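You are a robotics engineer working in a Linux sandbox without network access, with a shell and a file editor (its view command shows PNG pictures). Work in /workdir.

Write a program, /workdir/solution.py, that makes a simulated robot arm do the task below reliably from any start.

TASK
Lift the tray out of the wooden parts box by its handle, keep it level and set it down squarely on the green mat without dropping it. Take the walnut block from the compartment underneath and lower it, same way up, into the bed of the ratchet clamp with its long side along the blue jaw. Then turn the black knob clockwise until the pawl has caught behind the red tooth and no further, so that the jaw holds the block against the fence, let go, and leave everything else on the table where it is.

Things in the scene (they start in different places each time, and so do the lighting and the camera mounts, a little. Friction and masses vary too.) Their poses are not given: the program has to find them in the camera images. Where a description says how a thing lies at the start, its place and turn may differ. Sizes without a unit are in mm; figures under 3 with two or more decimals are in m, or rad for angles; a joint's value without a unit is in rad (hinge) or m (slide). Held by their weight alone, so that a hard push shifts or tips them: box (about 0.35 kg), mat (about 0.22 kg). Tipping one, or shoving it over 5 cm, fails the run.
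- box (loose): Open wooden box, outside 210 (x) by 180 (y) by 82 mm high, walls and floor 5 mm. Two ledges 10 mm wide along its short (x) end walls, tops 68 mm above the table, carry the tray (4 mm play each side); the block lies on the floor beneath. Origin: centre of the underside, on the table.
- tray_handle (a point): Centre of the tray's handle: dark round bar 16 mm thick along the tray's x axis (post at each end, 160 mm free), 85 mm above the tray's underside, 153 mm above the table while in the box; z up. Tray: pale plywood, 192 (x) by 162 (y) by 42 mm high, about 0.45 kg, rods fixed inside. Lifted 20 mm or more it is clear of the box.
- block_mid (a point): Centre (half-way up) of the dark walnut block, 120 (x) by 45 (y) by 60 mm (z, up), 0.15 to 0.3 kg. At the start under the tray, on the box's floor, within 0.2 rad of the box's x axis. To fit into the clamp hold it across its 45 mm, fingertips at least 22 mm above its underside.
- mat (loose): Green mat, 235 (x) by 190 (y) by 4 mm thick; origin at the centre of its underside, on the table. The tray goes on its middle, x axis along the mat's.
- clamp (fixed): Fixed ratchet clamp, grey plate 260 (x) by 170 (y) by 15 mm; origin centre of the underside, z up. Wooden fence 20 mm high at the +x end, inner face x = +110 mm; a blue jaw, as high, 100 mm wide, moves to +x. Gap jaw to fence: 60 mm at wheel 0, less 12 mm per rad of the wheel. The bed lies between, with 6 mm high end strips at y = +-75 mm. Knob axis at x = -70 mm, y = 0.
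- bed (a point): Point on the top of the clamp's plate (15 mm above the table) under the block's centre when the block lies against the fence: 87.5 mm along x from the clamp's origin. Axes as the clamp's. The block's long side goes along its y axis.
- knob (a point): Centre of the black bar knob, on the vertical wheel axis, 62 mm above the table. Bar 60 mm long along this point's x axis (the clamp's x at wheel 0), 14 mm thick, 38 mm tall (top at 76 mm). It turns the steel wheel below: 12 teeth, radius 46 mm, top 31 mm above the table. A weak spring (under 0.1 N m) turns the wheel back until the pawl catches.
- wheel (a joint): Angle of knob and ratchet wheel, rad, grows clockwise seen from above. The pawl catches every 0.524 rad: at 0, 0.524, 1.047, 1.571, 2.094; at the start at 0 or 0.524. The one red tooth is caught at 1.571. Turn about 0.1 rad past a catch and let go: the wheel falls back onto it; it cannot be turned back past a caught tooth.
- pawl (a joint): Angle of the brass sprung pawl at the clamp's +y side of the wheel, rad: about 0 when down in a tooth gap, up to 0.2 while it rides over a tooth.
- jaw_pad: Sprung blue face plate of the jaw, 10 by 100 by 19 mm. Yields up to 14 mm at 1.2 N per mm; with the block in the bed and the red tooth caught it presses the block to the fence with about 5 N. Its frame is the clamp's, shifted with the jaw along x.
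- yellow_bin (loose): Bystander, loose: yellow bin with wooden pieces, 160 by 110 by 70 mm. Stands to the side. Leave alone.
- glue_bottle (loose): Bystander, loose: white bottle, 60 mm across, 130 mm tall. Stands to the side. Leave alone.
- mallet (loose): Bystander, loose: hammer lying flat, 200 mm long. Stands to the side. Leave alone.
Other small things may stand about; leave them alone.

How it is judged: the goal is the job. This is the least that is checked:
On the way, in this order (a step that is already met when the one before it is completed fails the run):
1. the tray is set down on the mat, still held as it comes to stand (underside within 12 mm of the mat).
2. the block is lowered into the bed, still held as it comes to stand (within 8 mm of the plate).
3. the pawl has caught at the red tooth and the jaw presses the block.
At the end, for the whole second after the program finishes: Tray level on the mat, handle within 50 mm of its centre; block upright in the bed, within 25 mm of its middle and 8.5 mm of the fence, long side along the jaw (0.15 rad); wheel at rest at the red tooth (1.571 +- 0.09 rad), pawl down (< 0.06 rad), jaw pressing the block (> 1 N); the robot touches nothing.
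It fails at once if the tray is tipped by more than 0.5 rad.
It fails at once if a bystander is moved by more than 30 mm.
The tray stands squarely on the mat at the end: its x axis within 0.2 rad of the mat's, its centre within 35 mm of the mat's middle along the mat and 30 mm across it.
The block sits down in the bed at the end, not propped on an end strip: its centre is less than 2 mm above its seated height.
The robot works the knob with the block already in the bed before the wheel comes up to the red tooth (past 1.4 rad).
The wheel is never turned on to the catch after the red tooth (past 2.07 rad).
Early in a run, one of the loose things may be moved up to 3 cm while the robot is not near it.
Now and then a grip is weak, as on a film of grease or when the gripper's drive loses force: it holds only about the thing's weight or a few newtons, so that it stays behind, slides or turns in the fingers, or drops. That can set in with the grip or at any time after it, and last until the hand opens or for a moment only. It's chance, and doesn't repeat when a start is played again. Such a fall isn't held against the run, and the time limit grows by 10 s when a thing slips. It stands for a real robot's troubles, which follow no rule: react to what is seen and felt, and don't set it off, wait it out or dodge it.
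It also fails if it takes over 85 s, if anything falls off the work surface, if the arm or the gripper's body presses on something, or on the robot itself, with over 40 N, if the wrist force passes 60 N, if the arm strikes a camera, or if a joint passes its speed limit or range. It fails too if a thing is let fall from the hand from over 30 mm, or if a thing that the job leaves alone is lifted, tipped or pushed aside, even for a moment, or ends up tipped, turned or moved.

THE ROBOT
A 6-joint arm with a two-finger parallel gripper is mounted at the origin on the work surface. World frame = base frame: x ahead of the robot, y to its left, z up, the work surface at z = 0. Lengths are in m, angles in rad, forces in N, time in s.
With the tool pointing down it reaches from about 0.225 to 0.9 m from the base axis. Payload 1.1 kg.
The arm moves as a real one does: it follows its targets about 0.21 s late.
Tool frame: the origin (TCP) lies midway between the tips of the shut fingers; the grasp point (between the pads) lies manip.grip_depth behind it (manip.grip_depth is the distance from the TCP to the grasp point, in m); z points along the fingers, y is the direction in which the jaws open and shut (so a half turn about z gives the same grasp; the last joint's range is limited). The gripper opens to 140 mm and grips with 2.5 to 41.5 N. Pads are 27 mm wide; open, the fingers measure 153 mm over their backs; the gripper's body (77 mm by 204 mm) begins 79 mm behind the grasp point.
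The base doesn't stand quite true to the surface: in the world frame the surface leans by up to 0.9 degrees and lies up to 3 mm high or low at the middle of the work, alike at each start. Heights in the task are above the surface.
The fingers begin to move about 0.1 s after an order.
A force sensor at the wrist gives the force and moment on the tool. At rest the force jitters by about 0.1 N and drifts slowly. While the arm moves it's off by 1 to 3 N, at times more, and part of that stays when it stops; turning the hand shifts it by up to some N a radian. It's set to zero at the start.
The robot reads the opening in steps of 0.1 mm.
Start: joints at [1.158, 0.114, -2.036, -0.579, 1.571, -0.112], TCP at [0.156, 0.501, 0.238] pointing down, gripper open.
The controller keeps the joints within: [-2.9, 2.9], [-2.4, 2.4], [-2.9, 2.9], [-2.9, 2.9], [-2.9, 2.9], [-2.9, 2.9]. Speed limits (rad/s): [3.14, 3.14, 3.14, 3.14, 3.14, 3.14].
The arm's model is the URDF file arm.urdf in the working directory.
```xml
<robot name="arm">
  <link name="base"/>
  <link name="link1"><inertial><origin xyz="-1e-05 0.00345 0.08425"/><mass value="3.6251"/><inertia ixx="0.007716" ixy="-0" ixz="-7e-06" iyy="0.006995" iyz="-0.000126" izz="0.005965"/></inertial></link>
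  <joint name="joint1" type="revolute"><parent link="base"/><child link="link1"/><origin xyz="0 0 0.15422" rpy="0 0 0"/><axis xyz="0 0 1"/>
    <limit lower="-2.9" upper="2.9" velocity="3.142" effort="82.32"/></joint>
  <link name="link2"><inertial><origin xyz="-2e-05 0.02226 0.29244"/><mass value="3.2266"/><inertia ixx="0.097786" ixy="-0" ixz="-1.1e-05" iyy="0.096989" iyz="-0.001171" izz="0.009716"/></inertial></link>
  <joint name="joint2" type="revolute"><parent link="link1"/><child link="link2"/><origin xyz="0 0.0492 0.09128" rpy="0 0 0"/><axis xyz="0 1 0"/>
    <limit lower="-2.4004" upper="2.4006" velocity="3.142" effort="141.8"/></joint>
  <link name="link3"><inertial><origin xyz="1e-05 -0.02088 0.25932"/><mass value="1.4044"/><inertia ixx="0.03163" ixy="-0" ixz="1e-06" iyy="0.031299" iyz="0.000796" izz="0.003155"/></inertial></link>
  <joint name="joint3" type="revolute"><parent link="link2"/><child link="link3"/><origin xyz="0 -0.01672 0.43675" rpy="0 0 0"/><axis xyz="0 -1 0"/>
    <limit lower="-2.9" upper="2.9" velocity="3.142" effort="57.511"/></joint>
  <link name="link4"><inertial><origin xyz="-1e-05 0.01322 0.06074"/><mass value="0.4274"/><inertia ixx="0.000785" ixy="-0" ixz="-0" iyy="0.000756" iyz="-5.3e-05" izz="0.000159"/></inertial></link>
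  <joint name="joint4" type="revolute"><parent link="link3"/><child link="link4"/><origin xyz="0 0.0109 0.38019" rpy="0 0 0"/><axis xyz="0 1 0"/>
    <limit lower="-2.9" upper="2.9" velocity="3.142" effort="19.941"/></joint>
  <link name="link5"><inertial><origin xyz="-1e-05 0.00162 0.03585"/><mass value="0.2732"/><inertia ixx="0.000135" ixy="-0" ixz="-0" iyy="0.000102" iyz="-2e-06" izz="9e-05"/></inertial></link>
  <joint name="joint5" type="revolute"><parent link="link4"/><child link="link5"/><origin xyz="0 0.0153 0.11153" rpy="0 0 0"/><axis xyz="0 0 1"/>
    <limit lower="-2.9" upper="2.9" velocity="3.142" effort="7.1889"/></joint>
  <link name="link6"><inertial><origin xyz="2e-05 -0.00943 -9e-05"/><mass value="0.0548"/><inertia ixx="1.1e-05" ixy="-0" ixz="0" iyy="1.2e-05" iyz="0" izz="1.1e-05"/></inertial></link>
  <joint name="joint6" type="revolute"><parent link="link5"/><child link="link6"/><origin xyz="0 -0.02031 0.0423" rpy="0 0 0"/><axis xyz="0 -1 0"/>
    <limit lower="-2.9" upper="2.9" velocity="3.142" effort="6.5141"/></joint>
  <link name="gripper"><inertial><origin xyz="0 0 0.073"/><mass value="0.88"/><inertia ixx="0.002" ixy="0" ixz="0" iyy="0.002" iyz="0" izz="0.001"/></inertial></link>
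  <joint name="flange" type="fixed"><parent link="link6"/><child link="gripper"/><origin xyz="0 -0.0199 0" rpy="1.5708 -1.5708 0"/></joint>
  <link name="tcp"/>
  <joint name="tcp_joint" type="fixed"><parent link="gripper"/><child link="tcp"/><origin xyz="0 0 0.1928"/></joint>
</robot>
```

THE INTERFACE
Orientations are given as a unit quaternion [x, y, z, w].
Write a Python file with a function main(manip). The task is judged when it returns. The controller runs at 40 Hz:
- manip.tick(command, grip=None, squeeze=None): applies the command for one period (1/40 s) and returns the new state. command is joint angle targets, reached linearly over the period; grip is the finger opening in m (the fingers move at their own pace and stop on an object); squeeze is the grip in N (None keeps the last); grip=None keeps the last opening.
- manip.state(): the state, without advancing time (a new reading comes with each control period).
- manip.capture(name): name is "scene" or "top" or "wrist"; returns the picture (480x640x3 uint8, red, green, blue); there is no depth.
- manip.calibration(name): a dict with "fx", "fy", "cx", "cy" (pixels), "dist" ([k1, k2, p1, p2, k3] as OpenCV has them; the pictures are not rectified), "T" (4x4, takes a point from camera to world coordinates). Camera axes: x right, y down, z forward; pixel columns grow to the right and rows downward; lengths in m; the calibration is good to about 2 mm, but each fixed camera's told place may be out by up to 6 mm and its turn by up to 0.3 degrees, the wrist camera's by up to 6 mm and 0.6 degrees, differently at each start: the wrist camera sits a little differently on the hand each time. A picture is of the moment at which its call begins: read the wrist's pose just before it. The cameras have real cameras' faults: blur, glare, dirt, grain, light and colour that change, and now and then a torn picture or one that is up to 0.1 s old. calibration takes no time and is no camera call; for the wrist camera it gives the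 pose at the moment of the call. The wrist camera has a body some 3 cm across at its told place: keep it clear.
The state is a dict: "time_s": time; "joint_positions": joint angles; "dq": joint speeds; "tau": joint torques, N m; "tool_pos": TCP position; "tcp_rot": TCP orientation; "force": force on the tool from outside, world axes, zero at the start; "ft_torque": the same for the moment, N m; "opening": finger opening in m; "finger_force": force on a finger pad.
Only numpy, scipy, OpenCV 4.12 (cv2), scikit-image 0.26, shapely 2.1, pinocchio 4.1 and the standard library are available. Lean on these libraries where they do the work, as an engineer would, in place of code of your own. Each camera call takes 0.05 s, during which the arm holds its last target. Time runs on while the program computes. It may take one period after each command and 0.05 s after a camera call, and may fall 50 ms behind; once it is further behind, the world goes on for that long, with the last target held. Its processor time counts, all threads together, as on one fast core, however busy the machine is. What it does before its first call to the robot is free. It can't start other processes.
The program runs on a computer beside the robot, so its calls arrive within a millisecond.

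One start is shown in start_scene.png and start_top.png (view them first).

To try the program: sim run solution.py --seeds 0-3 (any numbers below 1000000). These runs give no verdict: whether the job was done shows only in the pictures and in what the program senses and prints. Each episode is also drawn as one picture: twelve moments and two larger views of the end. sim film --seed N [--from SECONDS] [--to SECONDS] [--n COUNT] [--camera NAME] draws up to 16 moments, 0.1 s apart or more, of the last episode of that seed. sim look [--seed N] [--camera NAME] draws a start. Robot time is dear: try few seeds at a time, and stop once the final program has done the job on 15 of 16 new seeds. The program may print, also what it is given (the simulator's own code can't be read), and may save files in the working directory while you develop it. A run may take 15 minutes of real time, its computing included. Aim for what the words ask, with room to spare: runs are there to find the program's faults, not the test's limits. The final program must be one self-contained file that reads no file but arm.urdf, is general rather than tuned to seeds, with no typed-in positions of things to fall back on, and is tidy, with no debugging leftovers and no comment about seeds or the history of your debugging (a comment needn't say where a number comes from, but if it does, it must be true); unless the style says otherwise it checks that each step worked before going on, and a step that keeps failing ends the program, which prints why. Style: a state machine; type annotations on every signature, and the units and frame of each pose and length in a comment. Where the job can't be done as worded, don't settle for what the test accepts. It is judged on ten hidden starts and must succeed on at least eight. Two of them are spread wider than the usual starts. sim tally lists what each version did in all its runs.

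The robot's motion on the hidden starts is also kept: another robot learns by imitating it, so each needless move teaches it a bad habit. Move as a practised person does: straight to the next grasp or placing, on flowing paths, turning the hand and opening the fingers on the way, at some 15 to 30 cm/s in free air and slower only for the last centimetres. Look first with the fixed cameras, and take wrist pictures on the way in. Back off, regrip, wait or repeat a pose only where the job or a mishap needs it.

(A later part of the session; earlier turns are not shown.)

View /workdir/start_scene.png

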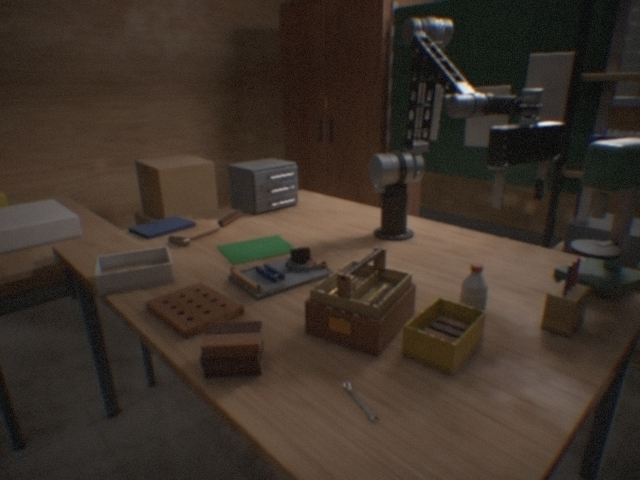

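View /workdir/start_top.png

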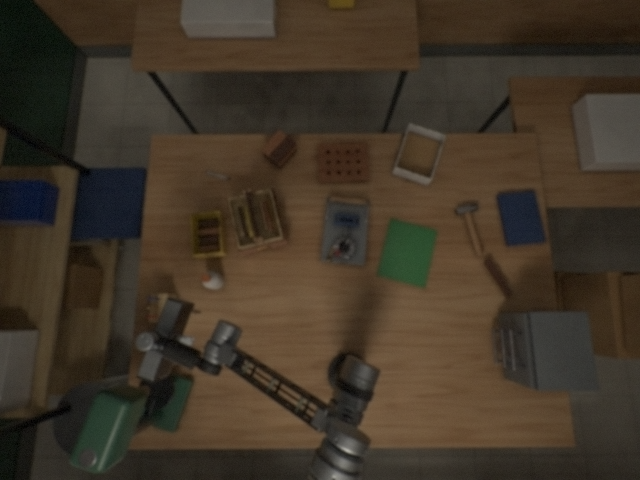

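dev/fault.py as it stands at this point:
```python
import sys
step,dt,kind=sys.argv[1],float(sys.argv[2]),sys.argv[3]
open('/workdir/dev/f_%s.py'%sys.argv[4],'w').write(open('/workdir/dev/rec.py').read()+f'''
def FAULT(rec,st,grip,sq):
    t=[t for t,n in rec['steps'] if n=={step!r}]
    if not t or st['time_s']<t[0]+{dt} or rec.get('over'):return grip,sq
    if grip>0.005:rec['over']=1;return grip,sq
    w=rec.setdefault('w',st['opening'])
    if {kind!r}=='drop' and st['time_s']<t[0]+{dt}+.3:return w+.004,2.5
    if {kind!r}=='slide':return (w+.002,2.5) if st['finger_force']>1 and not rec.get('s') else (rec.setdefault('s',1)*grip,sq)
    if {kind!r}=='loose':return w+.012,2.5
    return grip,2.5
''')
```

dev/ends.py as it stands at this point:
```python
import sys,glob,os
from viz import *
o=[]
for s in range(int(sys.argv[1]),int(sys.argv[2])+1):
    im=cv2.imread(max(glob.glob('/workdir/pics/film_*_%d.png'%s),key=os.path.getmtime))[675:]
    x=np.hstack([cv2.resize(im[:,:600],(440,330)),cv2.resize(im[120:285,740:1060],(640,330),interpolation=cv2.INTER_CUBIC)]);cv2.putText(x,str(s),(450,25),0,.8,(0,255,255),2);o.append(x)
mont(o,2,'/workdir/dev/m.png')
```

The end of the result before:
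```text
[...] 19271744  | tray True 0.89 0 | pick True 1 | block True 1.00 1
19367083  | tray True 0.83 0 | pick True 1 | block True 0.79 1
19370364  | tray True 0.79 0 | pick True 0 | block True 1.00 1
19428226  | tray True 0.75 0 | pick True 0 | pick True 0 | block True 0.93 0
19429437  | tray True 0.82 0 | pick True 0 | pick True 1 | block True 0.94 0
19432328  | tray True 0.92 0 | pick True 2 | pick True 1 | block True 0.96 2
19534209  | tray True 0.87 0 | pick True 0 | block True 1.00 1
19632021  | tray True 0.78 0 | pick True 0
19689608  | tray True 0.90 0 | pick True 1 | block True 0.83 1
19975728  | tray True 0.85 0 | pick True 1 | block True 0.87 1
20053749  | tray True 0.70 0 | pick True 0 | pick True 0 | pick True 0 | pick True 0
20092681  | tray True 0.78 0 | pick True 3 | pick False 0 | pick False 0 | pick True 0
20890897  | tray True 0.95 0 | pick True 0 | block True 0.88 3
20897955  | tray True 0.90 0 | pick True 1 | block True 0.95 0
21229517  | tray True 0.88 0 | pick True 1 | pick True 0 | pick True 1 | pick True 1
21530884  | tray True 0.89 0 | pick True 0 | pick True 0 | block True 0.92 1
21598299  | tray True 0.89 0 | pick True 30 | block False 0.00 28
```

```bash
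cd /workdir/dev; python fault.py place_tray 0.35 drop b; cd ..; sim run dev/f_b.py --seeds 208; awk 'length>120' solution.py; sim run solution.py --seeds 300-307 | grep -v drawn; cd dev; python ends.py 300 307
```

View /workdir/dev/m.png

```text
seed 208: ran (28.21 s, 1.86 s of it while the program computed)
  peaks (forces smoothed over 0.04 s; joint_speed as a share of its limit): {'wrist_N': 17.76, 'joint_speed': 0.5}
  printed:
    5.0 s, PLACE_TRAY: the tray slipped out of the fingers
      seat tray [ 0.9 -0.6  4.6] {0: 0, 1: 0} held  0.87[ -3   0  -6 -12] 0.83[ -3   0 -11 -15] 0.81[ -3   0  -9 -16]
      placed tray [  2.  -2.   6.  -3. -18.  -0.]
      seat block [ 0.4 -0.6  0. ] {0: 1, 1: 4} held  0.84[-4 -3  8 44]* 1.00[ 1  2 -8 -8] 0.95[ 1  2  0 -7]
      placed block [ -2.   0.   0.  17. -15.   8.]
    Done after 26.7 s.
      ff  4.08:40 4.53:3 9.20:40 13.43:0 17.31:25 17.33:40 21.43:0 24.03:25 25.78:2
      gaps [(6.2, 1.27), (16.2, 0.13), (19.5, 0.12)]
    REC 21944635 wrist [-2.4  1.   5.   0.3  2.6 -4.6] table [ 2.2 -8.7 -9.1]
seed 208 drawn, picture: /workdir/pics/film_74_208.png
1 run
seed 300: ran (21.8 s, 0.68 s of it while the program computed)
  peaks (forces smoothed over 0.04 s; joint_speed as a share of its limit): {'wrist_N': 15.55, 'joint_speed': 0.51}
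  printed:
    Done after 20.5 s.
seed 301: ran (29.1 s, 2.0 s of it while the program computed)
  peaks (forces smoothed over 0.04 s; joint_speed as a share of its limit): {'wrist_N': 15.62, 'joint_speed': 0.48}
  printed:
    12.4 s, PLACE_BLOCK: the block slipped out of the fingers
    Done after 27.7 s.
seed 302: ran (23.72 s, 1.18 s of it while the program computed)
  peaks (forces smoothed over 0.04 s; joint_speed as a share of its limit): {'wrist_N': 11.67, 'joint_speed': 0.5}
  printed:
    Done after 22.4 s.
seed 303: ran (24.57 s, 0.84 s of it while the program computed)
  peaks (forces smoothed over 0.04 s; joint_speed as a share of its limit): {'wrist_N': 16.09, 'joint_speed': 0.42}
  printed:
    Done after 23.2 s.
seed 304: ran (24.54 s, 0.74 s of it while the program computed)
  peaks (forces smoothed over 0.04 s; joint_speed as a share of its limit): {'wrist_N': 16.41, 'joint_speed': 0.59}
  printed:
    Done after 23.2 s.
seed 305: ran (25.52 s, 0.74 s of it while the program computed)
  peaks (forces smoothed over 0.04 s; joint_speed as a share of its limit): {'wrist_N': 15.36, 'joint_speed': 0.55}
  printed:
    Done after 24.2 s.
seed 306: ran (22.32 s, 0.72 s of it while the program computed)
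  peaks (forces smoothed over 0.04 s; joint_speed as a share of its limit): {'wrist_N': 9.51, 'joint_speed': 0.55}
  printed:
    Done after 21.0 s.
seed 307: ran (24.06 s, 0.76 s of it while the program computed)
  peaks (forces smoothed over 0.04 s; joint_speed as a share of its limit): {'wrist_N': 16.83, 'joint_speed': 0.43}
  printed:
    Done after 22.7 s.
8 run
```

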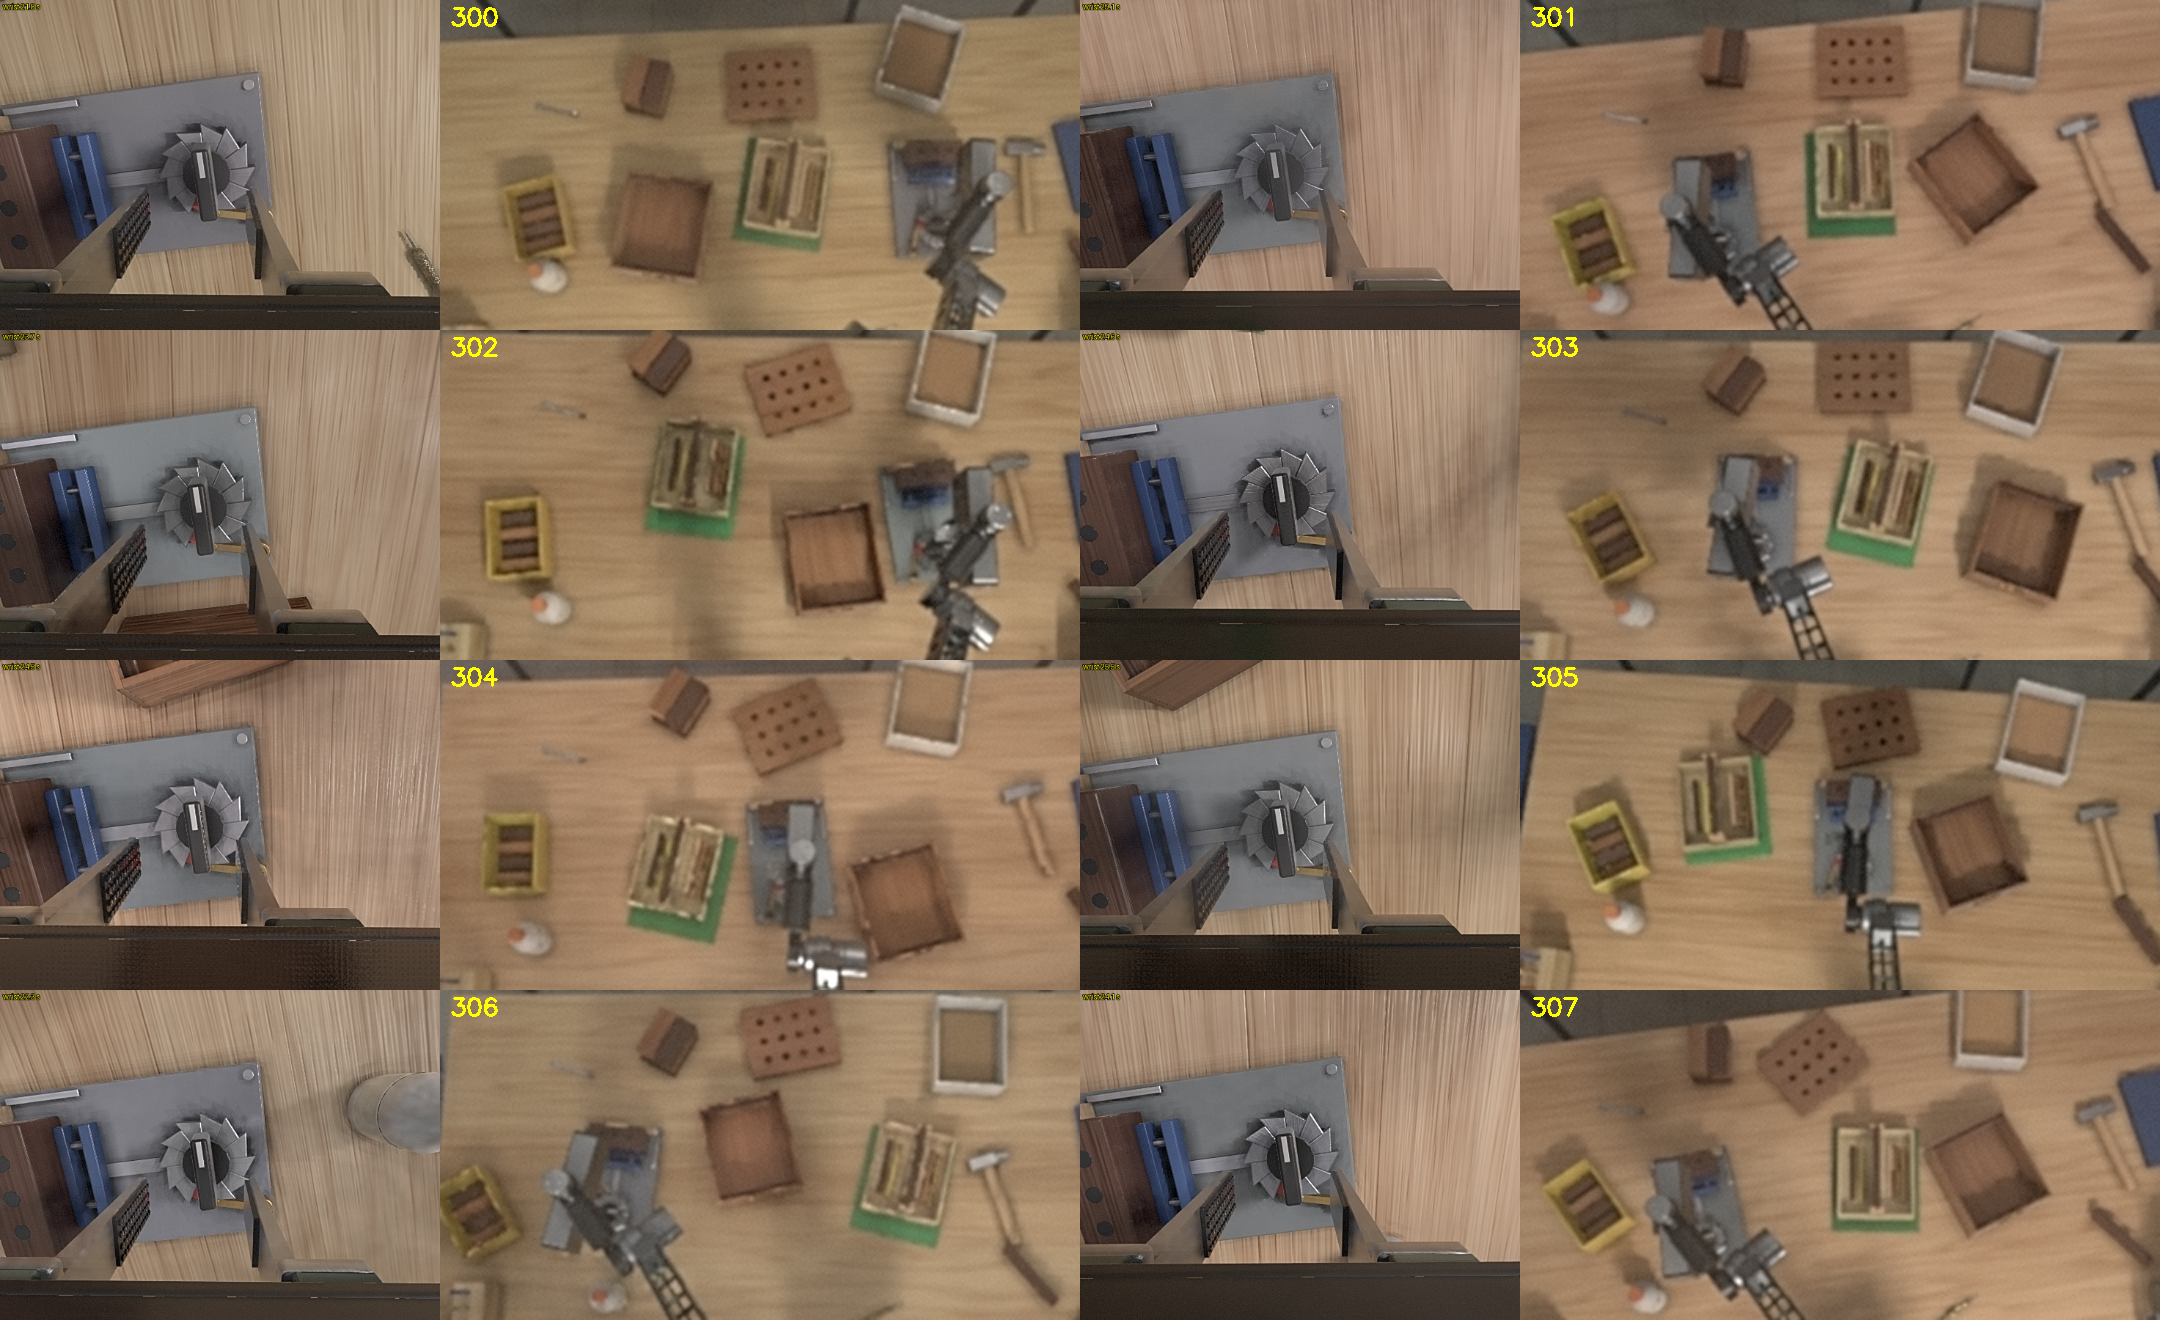

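```bash
cd /workdir; sim run solution.py --seeds 308-315 | grep -v drawn; cd dev; python ends.py 308 315
```

View /workdir/dev/m.png

```text
seed 308: ran (22.92 s, 0.67 s of it while the program computed)
  peaks (forces smoothed over 0.04 s; joint_speed as a share of its limit): {'wrist_N': 15.53, 'joint_speed': 0.43}
  printed:
    Done after 21.6 s.
seed 309: ran (22.72 s, 0.82 s of it while the program computed)
  peaks (forces smoothed over 0.04 s; joint_speed as a share of its limit): {'wrist_N': 9.32, 'joint_speed': 0.47}
  printed:
    Done after 21.4 s.
seed 310: ran (24.36 s, 0.78 s of it while the program computed)
  peaks (forces smoothed over 0.04 s; joint_speed as a share of its limit): {'wrist_N': 15.25, 'joint_speed': 0.45}
  printed:
    Done after 23.0 s.
seed 311: ran (23.42 s, 0.8 s of it while the program computed)
  peaks (forces smoothed over 0.04 s; joint_speed as a share of its limit): {'wrist_N': 16.59, 'joint_speed': 0.47}
  printed:
    Done after 22.1 s.
seed 312: ran (22.95 s, 0.82 s of it while the program computed)
  peaks (forces smoothed over 0.04 s; joint_speed as a share of its limit): {'wrist_N': 15.63, 'joint_speed': 0.52}
  printed:
    Done after 21.6 s.
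seed 313: ran (23.1 s, 0.72 s of it while the program computed)
  peaks (forces smoothed over 0.04 s; joint_speed as a share of its limit): {'wrist_N': 15.75, 'joint_speed': 0.54}
  printed:
    Done after 21.7 s.
seed 314: ran (23.15 s, 0.75 s of it while the program computed)
  peaks (forces smoothed over 0.04 s; joint_speed as a share of its limit): {'wrist_N': 14.42, 'joint_speed': 0.49}
  printed:
    Done after 21.8 s.
seed 315: ran (23.83 s, 0.58 s of it while the program computed)
  peaks (forces smoothed over 0.04 s; joint_speed as a share of its limit): {'wrist_N': 15.76, 'joint_speed': 0.48}
  printed:
    Done after 22.5 s.
8 run
```

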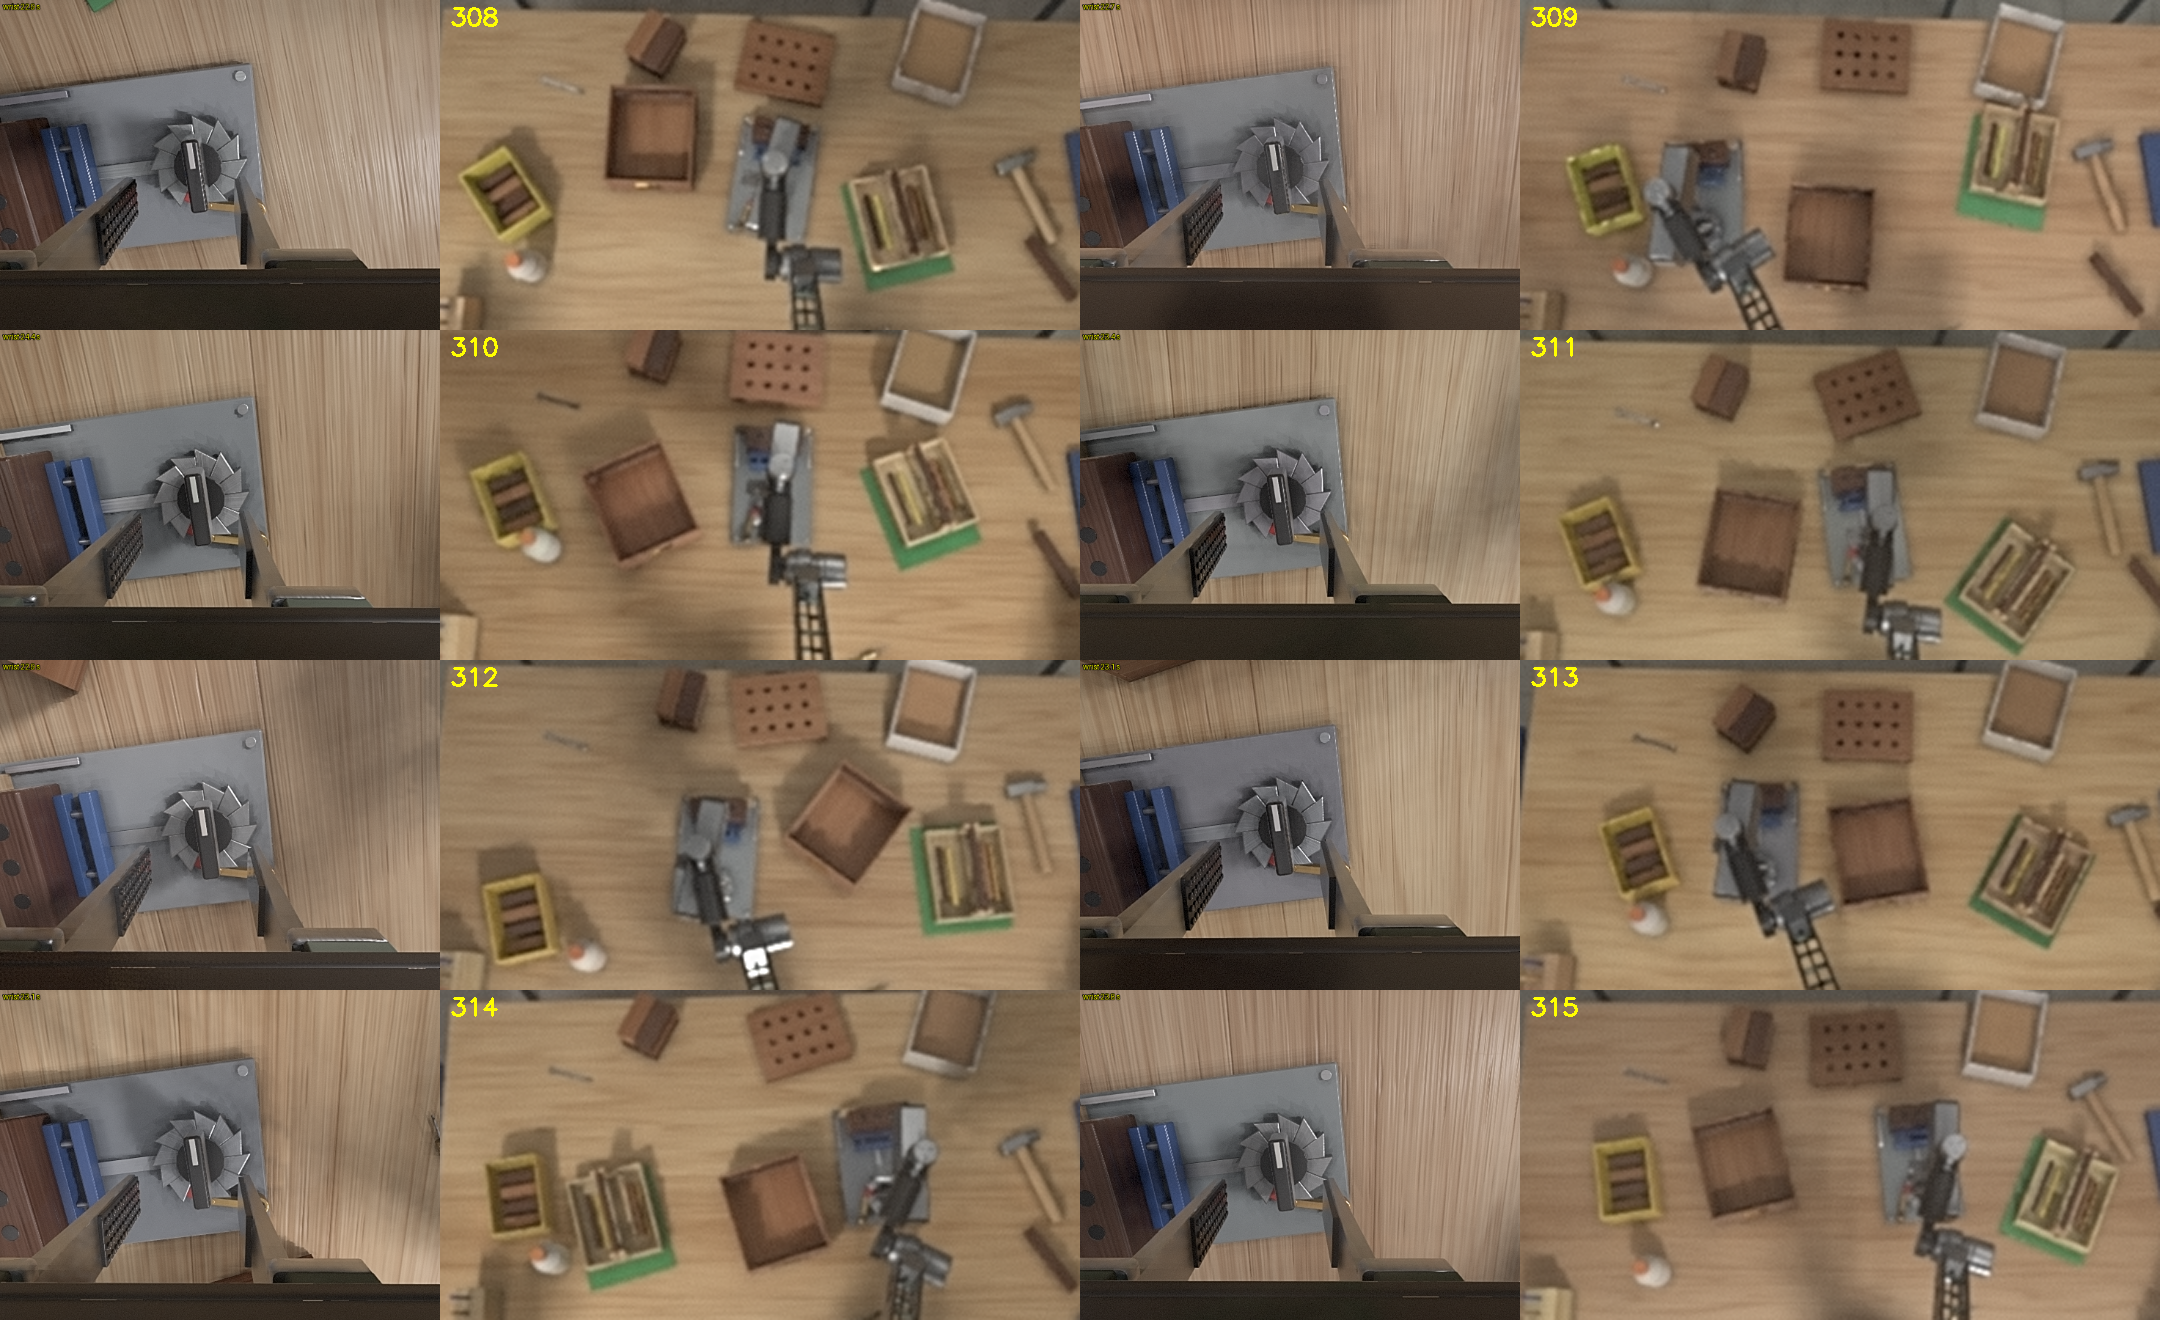

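```bash
cd /workdir; sim tally | tail -6; grep -n -i -E "seed|debug|pickle|open\(|print\(" solution.py; python - <<'E'
import ast,re
s=open('solution.py').read();t=ast.parse(s)
for n in ast.walk(t):
    if isinstance(n,ast.FunctionDef) and(n.returns is None or any(a.annotation is None and a.arg!='self' for a in n.args.args)):print('untyped',n.name)
print(len(s.splitlines()),max(map(len,s.splitlines())))
E
```

```text
version 23, solution.py: 8 runs, on seeds 200-207; peak wrist force 35 N, highest fall 0 mm, largest shift of a thing to be left alone 0 mm
version 24, dev/f_a.py: 1 runs, on seeds 207; peak wrist force 35 N, highest fall 4 mm, largest shift of a thing to be left alone 0 mm
version 25, dev/f_a.py: 1 runs, on seeds 207; peak wrist force 16 N, highest fall 8 mm, largest shift of a thing to be left alone 0 mm
version 26, dev/f_b.py: 1 runs, on seeds 208; peak wrist force 16 N, highest fall 2 mm, largest shift of a thing to be left alone 3 mm
version 27, dev/f_b.py: 1 runs, on seeds 208; peak wrist force 18 N, highest fall 2 mm, largest shift of a thing to be left alone 3 mm
version 28, solution.py as it stands: 16 runs, on seeds 300-315; peak wrist force 17 N, highest fall 0 mm, largest shift of a thing to be left alone 0 mm
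837:                print(f"{self.arm.time:.1f} s, {step.name}: {mishap}")
840:                    print(f"Stopped: {step.name} failed {ATTEMPTS} times.")
844:        print(f"Done after {self.arm.time:.1f} s.")
1037:            print(f"{arm.time:.1f} s: the grip on the {name} is weak, taking it again")
1242 120
```

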